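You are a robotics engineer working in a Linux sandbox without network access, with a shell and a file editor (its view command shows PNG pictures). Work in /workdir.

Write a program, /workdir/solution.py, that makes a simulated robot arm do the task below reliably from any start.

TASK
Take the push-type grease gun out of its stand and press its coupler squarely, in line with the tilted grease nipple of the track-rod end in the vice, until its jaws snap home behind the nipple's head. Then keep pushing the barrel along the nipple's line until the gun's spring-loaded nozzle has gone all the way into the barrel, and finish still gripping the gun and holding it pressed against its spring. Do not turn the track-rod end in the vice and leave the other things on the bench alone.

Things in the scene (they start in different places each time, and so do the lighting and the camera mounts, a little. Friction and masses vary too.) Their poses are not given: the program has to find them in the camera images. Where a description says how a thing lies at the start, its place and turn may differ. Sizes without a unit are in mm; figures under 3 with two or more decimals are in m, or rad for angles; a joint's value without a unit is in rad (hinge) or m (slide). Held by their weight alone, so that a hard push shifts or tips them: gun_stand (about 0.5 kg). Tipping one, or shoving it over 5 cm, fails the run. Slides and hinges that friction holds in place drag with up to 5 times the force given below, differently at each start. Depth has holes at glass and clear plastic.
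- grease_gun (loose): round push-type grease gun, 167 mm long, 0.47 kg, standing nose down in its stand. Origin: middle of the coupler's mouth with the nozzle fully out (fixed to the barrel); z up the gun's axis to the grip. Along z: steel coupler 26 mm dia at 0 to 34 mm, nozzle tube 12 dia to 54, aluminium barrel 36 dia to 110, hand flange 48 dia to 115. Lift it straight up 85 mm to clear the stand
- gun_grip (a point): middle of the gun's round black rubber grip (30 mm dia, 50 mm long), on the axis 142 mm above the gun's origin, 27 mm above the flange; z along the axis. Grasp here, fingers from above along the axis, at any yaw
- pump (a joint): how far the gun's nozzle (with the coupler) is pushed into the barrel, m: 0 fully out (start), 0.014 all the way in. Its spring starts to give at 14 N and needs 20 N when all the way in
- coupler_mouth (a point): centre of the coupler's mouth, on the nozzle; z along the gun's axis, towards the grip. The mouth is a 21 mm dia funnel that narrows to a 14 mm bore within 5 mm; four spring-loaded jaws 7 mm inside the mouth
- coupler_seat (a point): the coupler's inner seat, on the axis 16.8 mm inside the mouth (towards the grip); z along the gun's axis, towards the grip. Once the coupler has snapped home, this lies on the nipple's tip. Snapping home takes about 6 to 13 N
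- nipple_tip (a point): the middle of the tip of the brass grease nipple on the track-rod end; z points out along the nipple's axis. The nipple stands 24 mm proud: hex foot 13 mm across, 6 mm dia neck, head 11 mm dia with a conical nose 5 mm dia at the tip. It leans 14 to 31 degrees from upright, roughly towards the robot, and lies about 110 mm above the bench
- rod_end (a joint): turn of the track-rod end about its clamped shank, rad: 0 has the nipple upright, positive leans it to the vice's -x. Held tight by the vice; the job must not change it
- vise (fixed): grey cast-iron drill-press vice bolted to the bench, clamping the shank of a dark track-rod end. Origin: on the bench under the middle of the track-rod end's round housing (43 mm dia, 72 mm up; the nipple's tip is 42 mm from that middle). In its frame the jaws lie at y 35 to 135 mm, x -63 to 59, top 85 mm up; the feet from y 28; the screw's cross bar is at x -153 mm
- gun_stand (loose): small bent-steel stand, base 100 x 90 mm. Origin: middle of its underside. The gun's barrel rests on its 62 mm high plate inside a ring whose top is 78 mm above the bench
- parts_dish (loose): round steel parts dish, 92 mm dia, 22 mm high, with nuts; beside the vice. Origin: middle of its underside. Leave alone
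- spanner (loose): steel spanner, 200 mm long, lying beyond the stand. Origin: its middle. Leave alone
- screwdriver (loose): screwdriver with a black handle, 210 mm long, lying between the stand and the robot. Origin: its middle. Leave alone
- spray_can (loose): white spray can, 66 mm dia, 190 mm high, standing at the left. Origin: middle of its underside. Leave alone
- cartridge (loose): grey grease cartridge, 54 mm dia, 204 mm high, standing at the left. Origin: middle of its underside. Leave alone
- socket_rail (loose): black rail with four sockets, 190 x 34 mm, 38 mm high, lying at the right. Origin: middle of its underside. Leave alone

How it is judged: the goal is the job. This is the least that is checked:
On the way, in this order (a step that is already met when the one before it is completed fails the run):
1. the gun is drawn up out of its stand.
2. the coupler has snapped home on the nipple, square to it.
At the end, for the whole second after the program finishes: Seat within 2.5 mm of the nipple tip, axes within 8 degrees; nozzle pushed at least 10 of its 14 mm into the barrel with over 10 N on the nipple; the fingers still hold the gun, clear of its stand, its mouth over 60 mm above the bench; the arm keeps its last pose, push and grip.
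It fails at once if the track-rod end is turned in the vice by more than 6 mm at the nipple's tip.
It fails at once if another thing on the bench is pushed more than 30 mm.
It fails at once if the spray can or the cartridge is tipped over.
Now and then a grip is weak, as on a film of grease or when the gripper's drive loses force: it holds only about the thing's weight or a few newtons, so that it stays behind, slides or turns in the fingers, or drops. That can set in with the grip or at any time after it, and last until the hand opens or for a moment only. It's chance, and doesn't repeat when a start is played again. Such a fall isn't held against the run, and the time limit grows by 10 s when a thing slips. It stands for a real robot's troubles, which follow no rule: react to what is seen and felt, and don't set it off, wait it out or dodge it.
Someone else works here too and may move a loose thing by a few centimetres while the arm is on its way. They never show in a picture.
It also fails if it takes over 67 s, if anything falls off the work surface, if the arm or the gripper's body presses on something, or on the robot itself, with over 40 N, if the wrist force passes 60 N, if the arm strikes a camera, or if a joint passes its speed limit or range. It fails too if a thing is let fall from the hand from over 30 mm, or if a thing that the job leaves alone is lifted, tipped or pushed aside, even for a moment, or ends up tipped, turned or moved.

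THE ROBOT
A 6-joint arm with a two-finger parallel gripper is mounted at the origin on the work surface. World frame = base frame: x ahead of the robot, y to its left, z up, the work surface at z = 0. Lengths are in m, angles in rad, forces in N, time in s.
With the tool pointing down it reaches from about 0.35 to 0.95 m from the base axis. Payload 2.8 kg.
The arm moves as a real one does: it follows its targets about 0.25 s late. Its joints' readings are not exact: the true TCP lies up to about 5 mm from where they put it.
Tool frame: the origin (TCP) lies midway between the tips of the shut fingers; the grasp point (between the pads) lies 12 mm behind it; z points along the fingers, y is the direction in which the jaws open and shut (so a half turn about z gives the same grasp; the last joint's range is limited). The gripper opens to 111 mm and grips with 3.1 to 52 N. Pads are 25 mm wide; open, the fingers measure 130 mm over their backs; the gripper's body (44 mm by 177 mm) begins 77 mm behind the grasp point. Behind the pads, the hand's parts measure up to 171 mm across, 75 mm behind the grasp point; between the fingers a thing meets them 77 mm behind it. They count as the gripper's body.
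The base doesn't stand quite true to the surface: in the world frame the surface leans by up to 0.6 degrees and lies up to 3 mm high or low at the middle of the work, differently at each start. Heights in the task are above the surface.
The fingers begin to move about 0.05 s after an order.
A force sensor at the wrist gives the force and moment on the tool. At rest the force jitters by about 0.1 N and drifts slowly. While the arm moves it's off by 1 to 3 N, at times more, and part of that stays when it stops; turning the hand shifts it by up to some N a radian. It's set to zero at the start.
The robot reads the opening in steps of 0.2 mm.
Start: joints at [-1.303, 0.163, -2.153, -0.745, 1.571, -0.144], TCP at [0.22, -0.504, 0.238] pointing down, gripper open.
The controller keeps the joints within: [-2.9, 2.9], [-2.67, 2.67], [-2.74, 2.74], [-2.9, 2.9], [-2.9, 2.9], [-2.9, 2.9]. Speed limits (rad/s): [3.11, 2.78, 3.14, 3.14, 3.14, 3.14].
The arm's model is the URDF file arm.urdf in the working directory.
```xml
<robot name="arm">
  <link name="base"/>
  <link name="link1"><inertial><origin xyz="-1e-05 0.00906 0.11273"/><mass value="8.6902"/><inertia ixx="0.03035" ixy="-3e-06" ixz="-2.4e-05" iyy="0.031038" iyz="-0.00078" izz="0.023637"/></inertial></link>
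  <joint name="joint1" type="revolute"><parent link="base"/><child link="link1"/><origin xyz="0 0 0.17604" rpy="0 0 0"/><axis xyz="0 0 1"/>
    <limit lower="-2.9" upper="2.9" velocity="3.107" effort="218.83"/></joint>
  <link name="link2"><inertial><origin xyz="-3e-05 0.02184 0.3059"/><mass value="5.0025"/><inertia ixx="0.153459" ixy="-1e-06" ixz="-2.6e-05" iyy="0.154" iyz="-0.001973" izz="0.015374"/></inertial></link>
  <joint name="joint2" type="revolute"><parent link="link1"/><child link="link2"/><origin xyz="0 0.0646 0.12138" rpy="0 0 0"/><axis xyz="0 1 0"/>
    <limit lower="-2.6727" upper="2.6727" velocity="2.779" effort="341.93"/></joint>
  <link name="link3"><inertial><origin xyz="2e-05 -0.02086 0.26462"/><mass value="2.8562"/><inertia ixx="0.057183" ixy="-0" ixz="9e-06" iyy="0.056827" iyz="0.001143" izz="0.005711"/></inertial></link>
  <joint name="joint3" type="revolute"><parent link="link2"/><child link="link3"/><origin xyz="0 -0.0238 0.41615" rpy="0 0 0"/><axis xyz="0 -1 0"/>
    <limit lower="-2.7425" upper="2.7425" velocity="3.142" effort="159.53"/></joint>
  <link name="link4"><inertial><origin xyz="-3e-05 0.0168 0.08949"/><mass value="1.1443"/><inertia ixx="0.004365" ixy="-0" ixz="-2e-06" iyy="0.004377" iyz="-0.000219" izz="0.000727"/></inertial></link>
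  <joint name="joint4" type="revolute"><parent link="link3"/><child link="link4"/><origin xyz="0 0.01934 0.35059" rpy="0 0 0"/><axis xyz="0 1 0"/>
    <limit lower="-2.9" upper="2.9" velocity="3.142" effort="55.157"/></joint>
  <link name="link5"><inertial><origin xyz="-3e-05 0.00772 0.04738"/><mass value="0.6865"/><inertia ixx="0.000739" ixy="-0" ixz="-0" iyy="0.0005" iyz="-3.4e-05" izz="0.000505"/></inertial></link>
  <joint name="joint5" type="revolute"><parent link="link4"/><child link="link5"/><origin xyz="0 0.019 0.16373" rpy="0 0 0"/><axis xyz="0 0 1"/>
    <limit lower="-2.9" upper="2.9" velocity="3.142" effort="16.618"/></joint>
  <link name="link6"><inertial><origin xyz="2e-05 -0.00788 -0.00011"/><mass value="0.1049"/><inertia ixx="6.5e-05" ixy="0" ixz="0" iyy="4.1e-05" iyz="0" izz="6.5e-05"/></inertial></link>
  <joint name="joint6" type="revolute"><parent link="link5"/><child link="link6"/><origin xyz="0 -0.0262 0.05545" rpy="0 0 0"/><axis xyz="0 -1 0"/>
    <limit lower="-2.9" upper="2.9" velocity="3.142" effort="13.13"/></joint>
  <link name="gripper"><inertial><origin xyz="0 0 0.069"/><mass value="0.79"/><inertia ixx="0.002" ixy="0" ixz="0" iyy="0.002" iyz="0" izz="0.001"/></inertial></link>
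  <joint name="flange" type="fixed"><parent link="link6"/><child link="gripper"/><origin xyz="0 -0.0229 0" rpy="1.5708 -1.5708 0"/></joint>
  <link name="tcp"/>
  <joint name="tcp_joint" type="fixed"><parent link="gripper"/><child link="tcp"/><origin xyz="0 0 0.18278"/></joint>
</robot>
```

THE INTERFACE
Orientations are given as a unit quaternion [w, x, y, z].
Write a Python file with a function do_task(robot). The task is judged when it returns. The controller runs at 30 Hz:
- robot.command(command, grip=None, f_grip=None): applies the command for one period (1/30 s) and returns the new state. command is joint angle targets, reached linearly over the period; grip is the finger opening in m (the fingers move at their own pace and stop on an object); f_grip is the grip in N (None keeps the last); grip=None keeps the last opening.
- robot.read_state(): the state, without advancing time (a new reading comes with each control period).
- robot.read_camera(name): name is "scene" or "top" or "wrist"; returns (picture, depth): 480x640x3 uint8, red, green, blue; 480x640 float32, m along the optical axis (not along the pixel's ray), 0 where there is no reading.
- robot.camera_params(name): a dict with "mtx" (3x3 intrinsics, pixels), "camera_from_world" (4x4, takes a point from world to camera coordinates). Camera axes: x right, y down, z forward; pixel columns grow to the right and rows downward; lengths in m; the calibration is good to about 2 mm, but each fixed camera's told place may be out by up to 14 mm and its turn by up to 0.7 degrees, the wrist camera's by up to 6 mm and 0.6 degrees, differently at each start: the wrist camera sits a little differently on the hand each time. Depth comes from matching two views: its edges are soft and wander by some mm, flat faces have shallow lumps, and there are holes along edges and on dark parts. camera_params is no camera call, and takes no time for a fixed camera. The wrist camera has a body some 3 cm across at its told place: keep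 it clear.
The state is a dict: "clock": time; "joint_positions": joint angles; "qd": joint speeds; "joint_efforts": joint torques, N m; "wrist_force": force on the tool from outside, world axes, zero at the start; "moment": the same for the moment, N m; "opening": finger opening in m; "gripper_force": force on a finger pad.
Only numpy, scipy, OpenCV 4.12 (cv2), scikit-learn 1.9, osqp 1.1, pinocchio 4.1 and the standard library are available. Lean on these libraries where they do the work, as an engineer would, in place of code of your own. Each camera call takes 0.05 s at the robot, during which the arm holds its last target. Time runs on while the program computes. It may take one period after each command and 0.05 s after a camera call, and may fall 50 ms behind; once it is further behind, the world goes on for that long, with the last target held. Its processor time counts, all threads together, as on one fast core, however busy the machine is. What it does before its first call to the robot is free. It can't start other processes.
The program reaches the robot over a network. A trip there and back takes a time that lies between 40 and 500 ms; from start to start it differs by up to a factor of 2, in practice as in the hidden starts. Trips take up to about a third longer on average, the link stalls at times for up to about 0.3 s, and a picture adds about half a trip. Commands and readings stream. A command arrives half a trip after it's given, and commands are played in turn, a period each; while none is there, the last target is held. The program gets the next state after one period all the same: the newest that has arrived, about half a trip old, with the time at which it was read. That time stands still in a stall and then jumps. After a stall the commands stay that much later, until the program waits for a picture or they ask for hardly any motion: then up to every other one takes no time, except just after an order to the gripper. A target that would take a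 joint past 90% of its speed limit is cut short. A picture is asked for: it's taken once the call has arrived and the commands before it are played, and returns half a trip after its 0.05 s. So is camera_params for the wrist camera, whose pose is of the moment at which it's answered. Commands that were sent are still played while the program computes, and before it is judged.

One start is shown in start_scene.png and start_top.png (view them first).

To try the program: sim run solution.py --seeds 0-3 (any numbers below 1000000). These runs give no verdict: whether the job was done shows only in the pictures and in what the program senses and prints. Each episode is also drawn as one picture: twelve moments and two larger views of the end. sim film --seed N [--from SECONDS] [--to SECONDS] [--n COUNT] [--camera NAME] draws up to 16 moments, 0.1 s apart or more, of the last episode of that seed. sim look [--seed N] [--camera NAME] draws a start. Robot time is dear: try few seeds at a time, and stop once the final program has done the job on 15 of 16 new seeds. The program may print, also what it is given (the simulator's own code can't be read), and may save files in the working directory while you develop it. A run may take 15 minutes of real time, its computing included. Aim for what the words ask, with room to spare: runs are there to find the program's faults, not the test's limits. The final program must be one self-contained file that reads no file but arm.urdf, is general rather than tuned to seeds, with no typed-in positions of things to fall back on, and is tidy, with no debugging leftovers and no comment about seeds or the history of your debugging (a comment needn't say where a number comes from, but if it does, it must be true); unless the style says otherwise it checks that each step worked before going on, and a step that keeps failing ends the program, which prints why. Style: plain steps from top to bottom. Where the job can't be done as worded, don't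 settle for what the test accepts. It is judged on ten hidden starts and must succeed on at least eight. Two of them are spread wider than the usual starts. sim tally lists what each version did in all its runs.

View /workdir/start_scene.png

View /workdir/start_top.png

```bash
cd /workdir; ls -la; cat arm.urdf | head -50; sim --help; sim run --help; nproc; python -V
```

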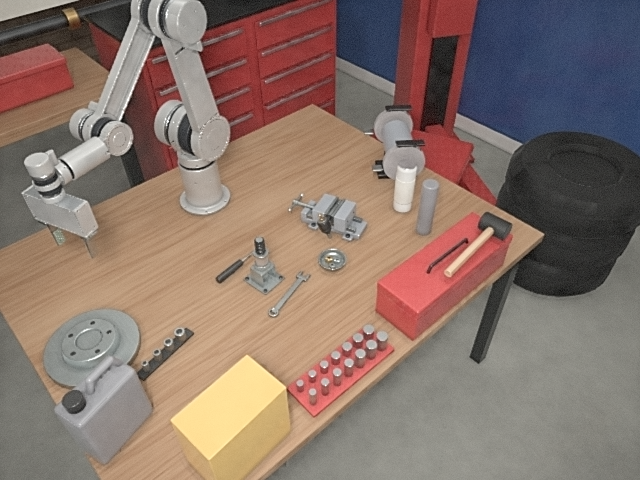

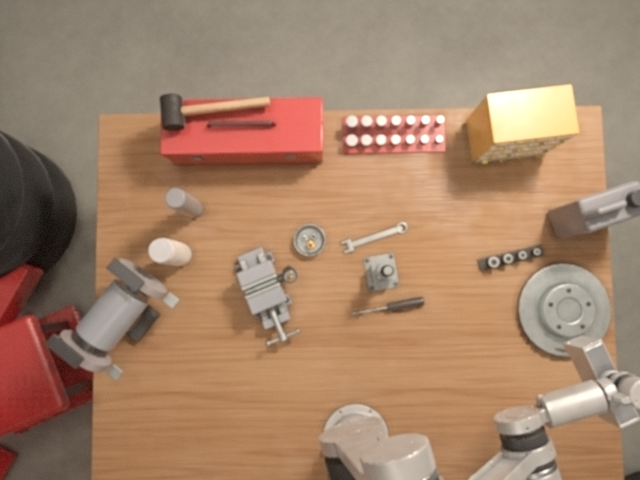

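```text
total 864
drwxr-xr-x  3 agent agent   4096 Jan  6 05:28 .
drwxr-xr-x 23 root  root    4096 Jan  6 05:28 ..
-rw-r--r--  1 agent agent   3052 Jan  1  1970 arm.urdf
drwxr-xr-x  2 agent agent   4096 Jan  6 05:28 pics
-rw-r--r--  1 agent agent 494428 Jan  1  1970 start_scene.png
-rw-r--r--  1 agent agent 371919 Jan  1  1970 start_top.png
<robot name="arm">
  <link name="base"/>
  <link name="link1"><inertial><origin xyz="-1e-05 0.00906 0.11273"/><mass value="8.6902"/><inertia ixx="0.03035" ixy="-3e-06" ixz="-2.4e-05" iyy="0.031038" iyz="-0.00078" izz="0.023637"/></inertial></link>
  <joint name="joint1" type="revolute"><parent link="base"/><child link="link1"/><origin xyz="0 0 0.17604" rpy="0 0 0"/><axis xyz="0 0 1"/>
    <limit lower="-2.9" upper="2.9" velocity="3.107" effort="218.83"/></joint>
  <link name="link2"><inertial><origin xyz="-3e-05 0.02184 0.3059"/><mass value="5.0025"/><inertia ixx="0.153459" ixy="-1e-06" ixz="-2.6e-05" iyy="0.154" iyz="-0.001973" izz="0.015374"/></inertial></link>
  <joint name="joint2" type="revolute"><parent link="link1"/><child link="link2"/><origin xyz="0 0.0646 0.12138" rpy="0 0 0"/><axis xyz="0 1 0"/>
    <limit lower="-2.6727" upper="2.6727" velocity="2.779" effort="341.93"/></joint>
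  <link name="link3"><inertial><origin xyz="2e-05 -0.02086 0.26462"/><mass value="2.8562"/><inertia ixx="0.057183" ixy="-0" ixz="9e-06" iyy="0.056827" iyz="0.001143" izz="0.005711"/></inertial></link>
  <joint name="joint3" type="revolute"><parent link="link2"/><child link="link3"/><origin xyz="0 -0.0238 0.41615" rpy="0 0 0"/><axis xyz="0 -1 0"/>
    <limit lower="-2.7425" upper="2.7425" velocity="3.142" effort="159.53"/></joint>
  <link name="link4"><inertial><origin xyz="-3e-05 0.0168 0.08949"/><mass value="1.1443"/><inertia ixx="0.004365" ixy="-0" ixz="-2e-06" iyy="0.004377" iyz="-0.000219" izz="0.000727"/></inertial></link>
  <joint name="joint4" type="revolute"><parent link="link3"/><child link="link4"/><origin xyz="0 0.01934 0.35059" rpy="0 0 0"/><axis xyz="0 1 0"/>
    <limit lower="-2.9" upper="2.9" velocity="3.142" effort="55.157"/></joint>
  <link name="link5"><inertial><origin xyz="-3e-05 0.00772 0.04738"/><mass value="0.6865"/><inertia ixx="0.000739" ixy="-0" ixz="-0" iyy="0.0005" iyz="-3.4e-05" izz="0.000505"/></inertial></link>
  <joint name="joint5" type="revolute"><parent link="link4"/><child link="link5"/><origin xyz="0 0.019 0.16373" rpy="0 0 0"/><axis xyz="0 0 1"/>
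    <limit lower="-2.9" upper="2.9" velocity="3.142" effort="16.618"/></joint>
  <link name="link6"><inertial><origin xyz="2e-05 -0.00788 -0.00011"/><mass value="0.1049"/><inertia ixx="6.5e-05" ixy="0" ixz="0" iyy="4.1e-05" iyz="0" izz="6.5e-05"/></inertial></link>
  <joint name="joint6" type="revolute"><parent link="link5"/><child link="link6"/><origin xyz="0 -0.0262 0.05545" rpy="0 0 0"/><axis xyz="0 -1 0"/>
    <limit lower="-2.9" upper="2.9" velocity="3.142" effort="13.13"/></joint>
  <link name="gripper"><inertial><origin xyz="0 0 0.069"/><mass value="0.79"/><inertia ixx="0.002" ixy="0" ixz="0" iyy="0.002" iyz="0" izz="0.001"/></inertial></link>
  <joint name="flange" type="fixed"><parent link="link6"/><child link="gripper"/><origin xyz="0 -0.0229 0" rpy="1.5708 -1.5708 0"/></joint>
  <link name="tcp"/>
  <joint name="tcp_joint" type="fixed"><parent link="gripper"/><child link="tcp"/><origin xyz="0 0 0.18278"/></joint>
</robot>usage: sim [-h] {run,look,film,tally} ...

positional arguments:
  {run,look,film,tally}

options:
  -h, --help            show this help message and exit
usage: sim run [-h] [--seeds SEEDS] [--film] program

positional arguments:
  program

options:
  -h, --help     show this help message and exit
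  --seeds SEEDS
  --film
4
Python 3.13.15
```

```bash
cd /workdir; sim look --help; sim film --help; mkdir -p dev; cat > dev/e0.py <<'E'
import numpy as np, pickle, time
def do_task(robot):
    s=robot.read_state(); print(s)
    d={}
    for n in ['top','scene','wrist']:
        im,dp=robot.read_camera(n); p=robot.camera_params(n); d[n]=(im,dp,p); print(n,p,robot.read_state()['clock'])
    d['s']=s
    pickle.dump(d,open('/workdir/dev/e0_%d.pkl'%(time.time()*1000%1e7),'wb'))
E
sim run dev/e0.py --seeds 0-0; ls dev pics; sim look --seed 1; sim look --seed 2 --camera wrist
```

```text
usage: sim look [-h] [--seed SEED] [--camera CAMERA]

options:
  -h, --help       show this help message and exit
  --seed SEED
  --camera CAMERA
usage: sim film [-h] [--seed SEED] [--from START] [--to STOP] [--n N]
                [--camera CAMERA]

options:
  -h, --help       show this help message and exit
  --seed SEED
  --from START
  --to STOP
  --n N
  --camera CAMERA
seed 0: ran (3.34 s)
  peaks (forces smoothed over 0.04 s; joint_speed as a share of its limit): {'wrist_N': 0.02, 'joint_speed': 0.0}
  printed:
    {'clock': 0.0, 'joint_positions': array([-1.30340784,  0.1630725 , -2.15381485, -0.74448812,  1.57079985,
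           -0.14442486]), 'qd': array([ 0.00088912, -0.00041537, -0.00176912, -0.00081012, -0.00172796,
           -0.00018245]), 'joint_efforts': array([-5.14372107e-02, -2.25775821e+01,  1.67223137e+01, -4.39115386e+00,
           -3.33365592e-03,  7.23824807e-03]), 'wrist_force': array([0., 0., 0.]), 'moment': array([-5.39419678e-05, -7.58980720e-04,  4.59115331e-04]), 'gripper_force': 0.0, 'opening': 0.110952}
    top {'mtx': array([[524.27570234,   0.        , 320.76214004],
           [  0.        , 524.27570234, 240.80365719],
           [  0.        ,   0.        ,   1.        ]]), 'camera_from_world': array([[ 0.00540015, -0.99996445, -0.00647607,  0.06482892],
           [-0.9965266 , -0.00484318, -0.08313416,  0.57127151],
           [ 0.08309984,  0.00690252, -0.99651732,  1.47659634],
           [ 0.        ,  0.        ,  0.        ,  1.        ]])} 0.4167
    scene {'mtx': array([[531.10868304,   0.        , 319.67234763],
           [  0.        , 531.10868304, 244.37719568],
           [  0.        ,   0.        ,   1.        ]]), 'camera_from_world': array([[ 0.6600948 ,  0.75111426,  0.01011064, -0.41492876],
           [ 0.52216733, -0.4491324 , -0.72499749, -0.16854813],
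           [-0.54001494,  0.48384652, -0.68867729,  2.0124297 ],
           [ 0.        ,  0.        ,  0.        ,  1.        ]])} 0.9667
    wrist {'mtx': array([[513.19217223,   0.        , 317.38556463],
           [  0.        , 513.19217223, 232.33791464],
           [  0.        ,   0.        ,   1.        ]]), 'camera_from_world': array([[-9.16800760e-01, -3.99344883e-01, -1.75933250e-04,
             1.43122309e-02],
           [-3.82331786e-01,  8.77615348e-01,  2.89160346e-01,
             4.89777248e-01],
           [-1.15320303e-01,  2.65169690e-01, -9.57280661e-01,
             5.66498025e-01],
           [ 0.00000000e+00,  0.00000000e+00,  0.00000000e+00,
             1.00000000e+00]])} 1.8667
1 run
dev:
e0.py
e0_3361855.pkl

pics:
picture: /workdir/pics/look_1.png
picture: /workdir/pics/look_2.png
```

```bash
cd /workdir; cat > dev/k.py <<'E'
import numpy as np, pinocchio as pin, pickle, glob, cv2
np.set_printoptions(precision=4,suppress=True,linewidth=150)
M=pin.buildModelFromUrdf('/workdir/arm.urdf'); D=M.createData(); F=M.getFrameId('tcp')
def fk(q):
    pin.framesForwardKinematics(M,D,np.array(q)); return D.oMf[F].homogeneous.copy()
def cloud(dp,p):
    K=p['mtx']; v,u=np.mgrid[:480,:640]
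    P=np.stack([(u-K[0,2])/K[0,0]*dp,(v-K[1,2])/K[1,1]*dp,dp],-1)
    T=np.linalg.inv(p['camera_from_world']); return P@T[:3,:3].T+T[:3,3]
E
cat > dev/a0.py <<'E'
from k import *
d=pickle.load(open(glob.glob('e0_*.pkl')[0],'rb'))
T=fk(d['s']['joint_positions']); print(T)
print(np.linalg.inv(T)@np.linalg.inv(d['wrist'][2]['camera_from_world']))
rows=[]
for n in ['top','scene','wrist']:
    im,dp,p=d[n]; P=cloud(dp,p); h=cv2.applyColorMap(np.clip((P[...,2]+.02)/.22*255,0,255).astype('u1'),cv2.COLORMAP_TURBO); h[dp==0]=0
    rows.append(np.hstack([im[...,::-1],h]))
cv2.imwrite('v.png',np.vstack(rows))
E
cd dev; python a0.py
```

View /workdir/dev/v.png

View /workdir/pics/look_1.png

```text
[[ 0.4003 -0.9164 -0.0004  0.22  ]
 [-0.9164 -0.4003  0.0015 -0.5036]
 [-0.0016 -0.0002 -1.      0.2378]
 [ 0.      0.      0.      1.    ]]
[[-0.001  -0.9577 -0.2876  0.0829]
 [ 1.     -0.001  -0.0002 -0.0136]
 [-0.0001 -0.2876  0.9577 -0.163 ]
 [ 0.      0.      0.      1.    ]]
```

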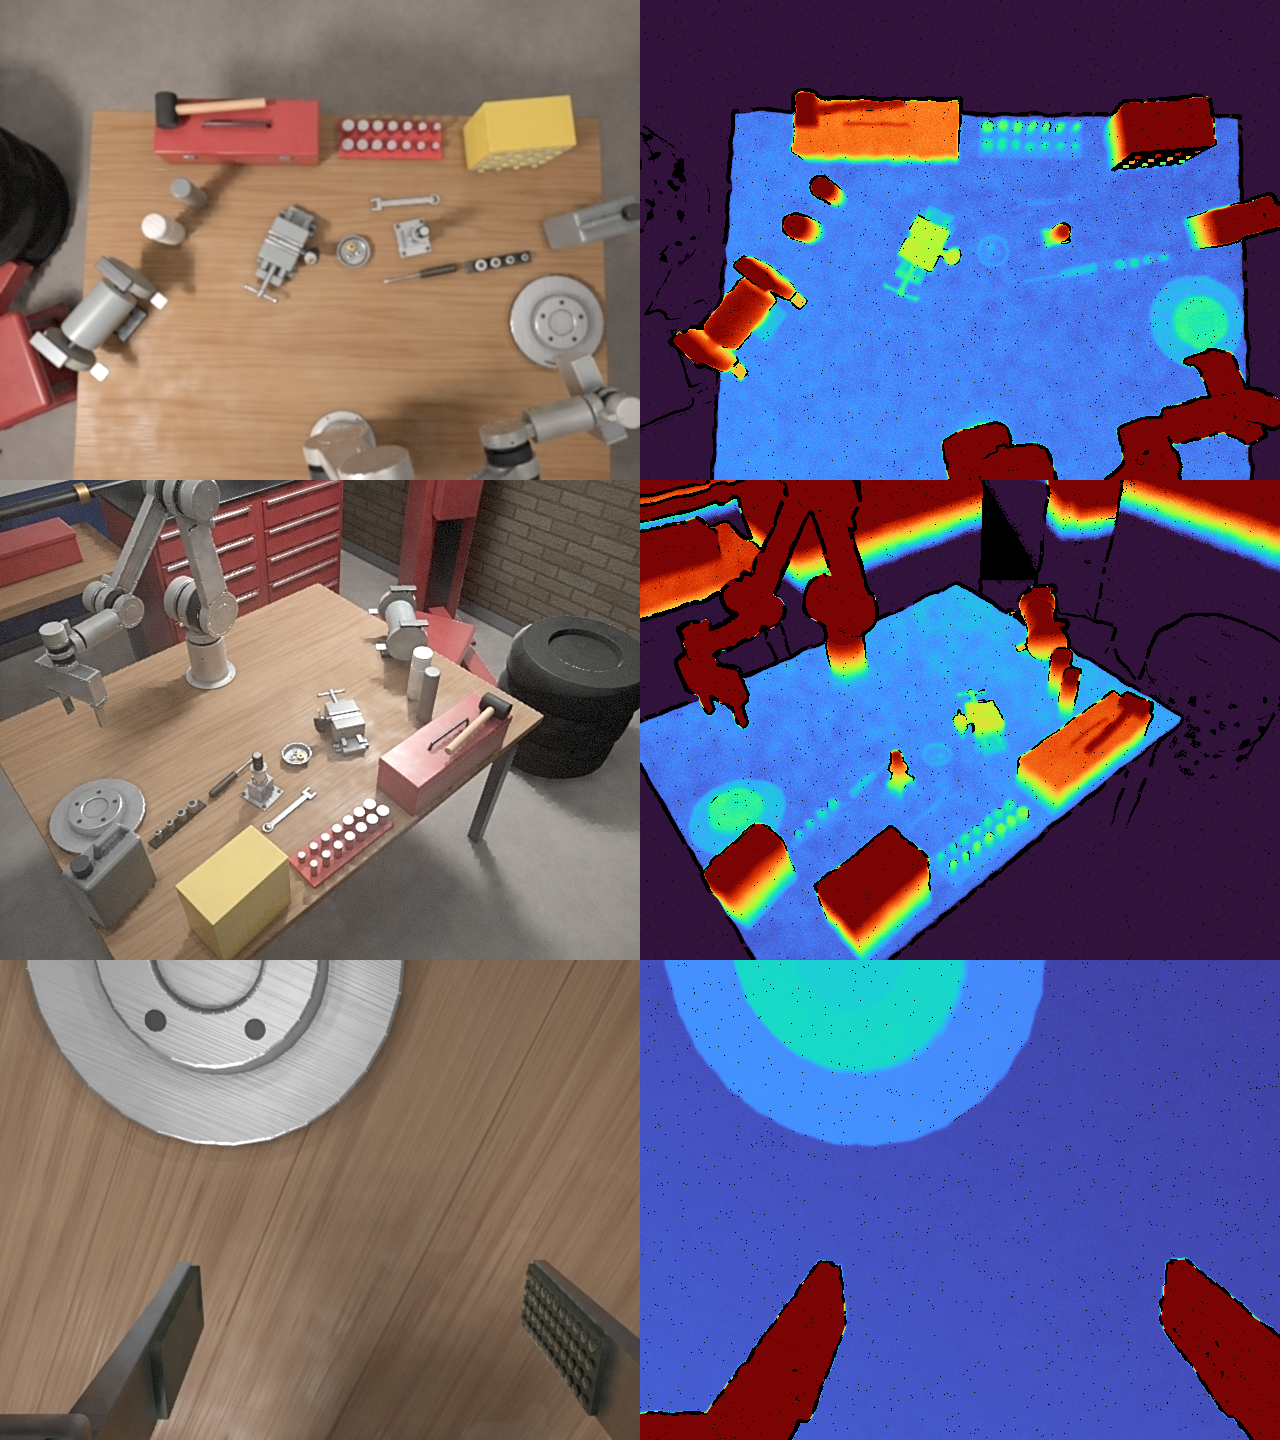

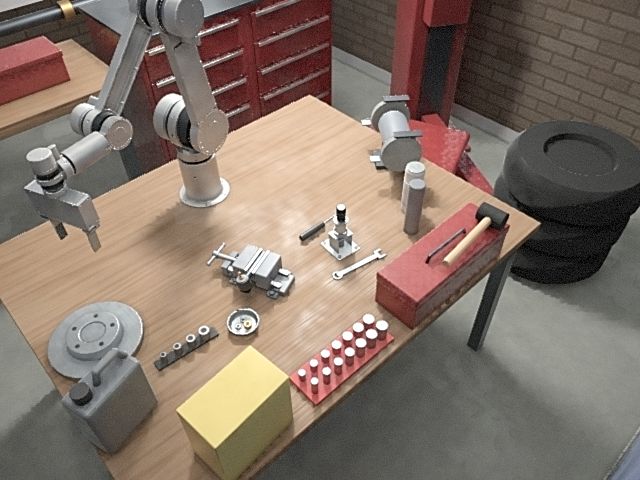

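```bash
cd /workdir; cat > dev/e0.py <<'E'
import numpy as np, pickle, time
def do_task(robot):
    d={}
    for n in ['top']:
        im,dp=robot.read_camera(n); p=robot.camera_params(n); d[n]=(im,dp,p)
    d['s']=robot.read_state()
    pickle.dump(d,open('/workdir/dev/e0_%d.pkl'%(abs(p['camera_from_world'][0,3])*1e8),'wb'))
E
sim run dev/e0.py --seeds 1-11 | grep seed
cd dev; cat > a1.py <<'E'
from k import *
ims=[]
for f in sorted(glob.glob('e0_*.pkl')):
    d=pickle.load(open(f,'rb')); im,dp,p=d['top']; ims.append(im[80:380,100:560,::-1])
cv2.imwrite('v.png',np.vstack([np.hstack(ims[i:i+3]) for i in range(0,12,3)]))
E
python a1.py
```

View /workdir/dev/v.png

```text
seed 1: ran (1.83 s)
seed 2: ran (1.81 s)
seed 3: ran (1.7 s)
seed 4: ran (1.95 s)
seed 5: ran (1.75 s)
seed 6: ran (1.87 s)
seed 7: ran (1.76 s)
seed 8: ran (1.78 s)
seed 9: ran (1.93 s)
seed 10: ran (1.98 s)
seed 11: ran (1.72 s)
```

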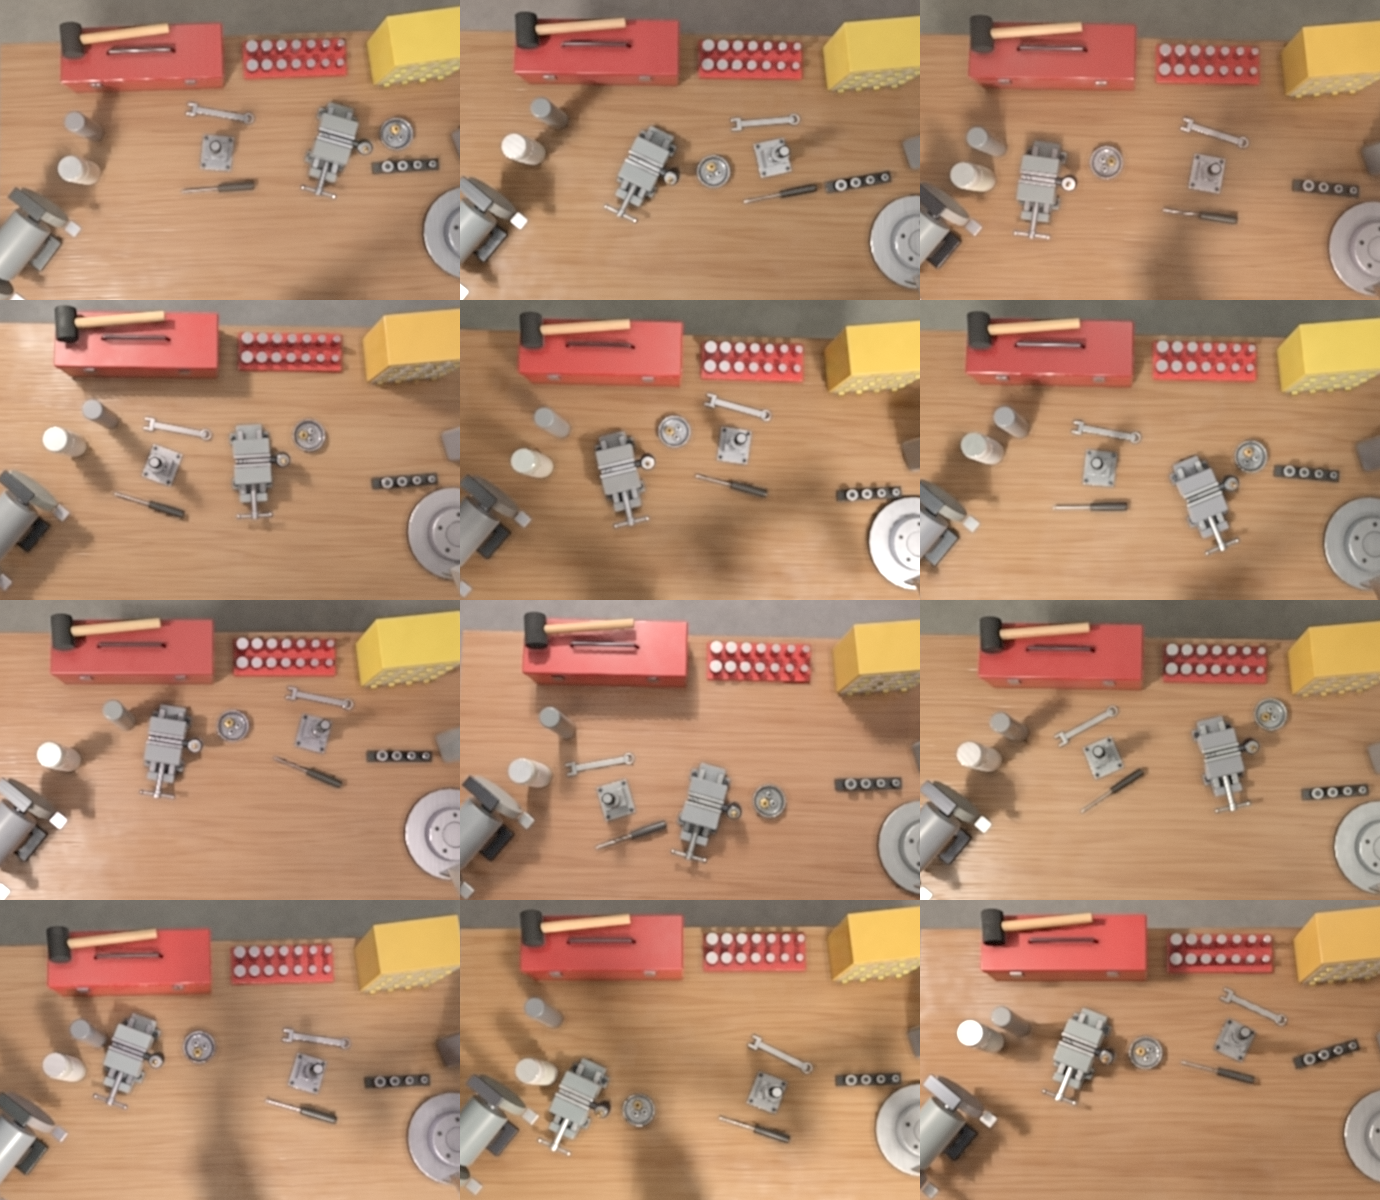

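```bash
cd /workdir/dev; cat > coarse.py <<'E'
import numpy as np, cv2
CELL=0.003; X0,X1,Y0,Y1=0.2,1.0,-0.6,0.6
def cloud(dp,K,T):
    v,u=np.mgrid[:480,:640]
    P=np.stack([(u-K[0,2])/K[0,0]*dp,(v-K[1,2])/K[1,1]*dp,dp],-1)
    return P@T[:3,:3].T+T[:3,3]
def bench_plane(P):
    P=P[np.abs(P[:,2])<0.04]; P=P[::max(1,len(P)//4000)]
    A=np.c_[P[:,:2],np.ones(len(P))]; c=np.array([0,0,np.median(P[:,2])])
    for tol in (0.015,0.008,0.004,0.003):
        k=np.abs(A@c-P[:,2])<tol; c=np.linalg.lstsq(A[k],P[k,2],rcond=None)[0]
    return c
def height_map(dp,p):
    P=cloud(dp,p['mtx'],np.linalg.inv(p['camera_from_world']))[dp>0]
    P=P[(P[:,0]>X0)&(P[:,0]<X1)&(P[:,1]>Y0)&(P[:,1]<Y1)]
    c=bench_plane(P); h=P[:,2]-P[:,:2]@c[:2]-c[2]
    H=np.full((int((X1-X0)/CELL)+1,int((Y1-Y0)/CELL)+1),-1,np.float32)
    np.maximum.at(H,(((P[:,0]-X0)/CELL).astype(int),((P[:,1]-Y0)/CELL).astype(int)),h)
    for _ in range(2): H=np.where(H<-0.5,cv2.dilate(H,np.ones((3,3))),H)
    return np.clip(H,0,0.3)
def match(H,shape,half,yaw=0.):
    n=int(half/CELL); a,b=np.mgrid[-n:n+1,-n:n+1]*CELL
    x=np.cos(yaw)*a+np.sin(yaw)*b; y=-np.sin(yaw)*a+np.cos(yaw)*b
    t=shape(x,y).astype(np.float32); m=np.isfinite(t).astype(np.float32)
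    Hp=cv2.copyMakeBorder(H,n,n,n,n,cv2.BORDER_CONSTANT,value=0)
    e=cv2.matchTemplate(Hp,np.nan_to_num(t),cv2.TM_SQDIFF,mask=m)/m.sum()
    i,j=np.unravel_index(e.argmin(),e.shape)
    return np.sqrt(max(e[i,j],0)),np.array([X0+(i+.5)*CELL,Y0+(j+.5)*CELL]),yaw
def vice_shape(x,y):
    t=np.full(x.shape,np.nan)
    t[(np.abs(x)<0.06)&(((y>-0.03)&(y<0.022))|((y>0.148)&(y<0.165)))]=0
    t[np.hypot(x,y)<0.032]=np.nan
    t[(np.abs(x)<0.03)&(y>0)&(y<0.04)]=np.nan
    t[np.hypot(x,y)<0.02]=0.087
    t[(x>-0.06)&(x<0.056)&(y>0.038)&(y<0.132)]=0.085
    t[(np.abs(x)>0.075)&(np.abs(x)<0.095)&(y>0.038)&(y<0.132)]=0.03
    return t
def gun_shape(x,y):
    r=np.hypot(x,y)
    return np.where(r<0.012,0.172,np.where((r>0.04)&(r<0.06),0.01,np.nan))
if __name__=='__main__':
    import pickle,glob,time
    ims=[]
    for f in sorted(glob.glob('e0_*.pkl')):
        im,dp,p=pickle.load(open(f,'rb'))['top']; t=time.process_time()
        H=height_map(dp,p); t1=time.process_time()
        r=[match(H,vice_shape,0.18,a) for a in np.radians(np.arange(-180,180,6))]
        v=min(r,key=lambda a:a[0]); g=match(H,gun_shape,0.06)
        print(np.round(v[0],4),v[1],np.degrees(v[2]).round(),'2nd',min(a[0] for a in r if abs(a[2]-v[2])>.6).round(4),g[0].round(4),g[1],t1-t,time.process_time()-t1)
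        h=cv2.applyColorMap(np.clip(H/.2*255,0,255).astype('u1'),cv2.COLORMAP_TURBO)
        for q in (v[1],g[1]): cv2.circle(h,(int((q[1]-Y0)/CELL),int((q[0]-X0)/CELL)),9,(255,255,255),1)
        ims.append(h[::-1,::-1])
    cv2.imwrite('v.png',np.vstack([np.hstack(ims[i:i+3]) for i in range(0,12,3)]))
E
python coarse.py
```

View /workdir/dev/v.png

```text
0.0076 [ 0.5945 -0.3015] -18.0 2nd 0.0214 0.0077 [0.6005 0.1125] 0.12873829999999997 0.521970712
0.0073 [0.5255 0.0915] -24.0 2nd 0.0218 0.0097 [ 0.5855 -0.1995] 0.02708486099999996 0.4898332270000001
0.0073 [0.5165 0.2505] -6.0 2nd 0.0218 0.008 [ 0.5555 -0.1365] 0.025307089000000005 0.5061958899999999
0.007 [ 0.5525 -0.1185] 6.0 2nd 0.0214 0.007 [0.5315 0.2295] 0.02560312999999992 0.4951198099999998
0.0071 [0.5645 0.1605] 18.0 2nd 0.0218 0.0077 [ 0.6245 -0.0945] 0.02327728699999998 0.4910973270000003
0.0075 [ 0.5075 -0.1755] 24.0 2nd 0.0223 0.0074 [0.5465 0.1875] 0.02559062000000001 0.475999206
0.0081 [0.6095 0.1305] -6.0 2nd 0.0218 0.0096 [ 0.6455 -0.2175] 0.022228997000000028 0.4913661279999997
0.0073 [ 0.4415 -0.0675] -12.0 2nd 0.0221 0.0074 [0.4595 0.2715] 0.026470409999999944 0.5062612589999995
0.0075 [ 0.6335 -0.2235] 12.0 2nd 0.0202 0.0077 [0.6065 0.1995] 0.023896718999999678 0.4836040620000004
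0.0094 [0.5855 0.2385] -24.0 2nd 0.0211 0.0087 [ 0.5405 -0.1935] 0.023961428000000673 0.5034684979999993
0.0093 [0.3935 0.3075] -24.0 2nd 0.0246 0.0084 [ 0.4415 -0.1665] 0.022943498000000062 0.4822750209999995
0.0079 [0.5825 0.1905] -18.0 2nd 0.0212 0.0086 [ 0.6335 -0.1755] 0.026546251000000076 0.4907889169999997
```

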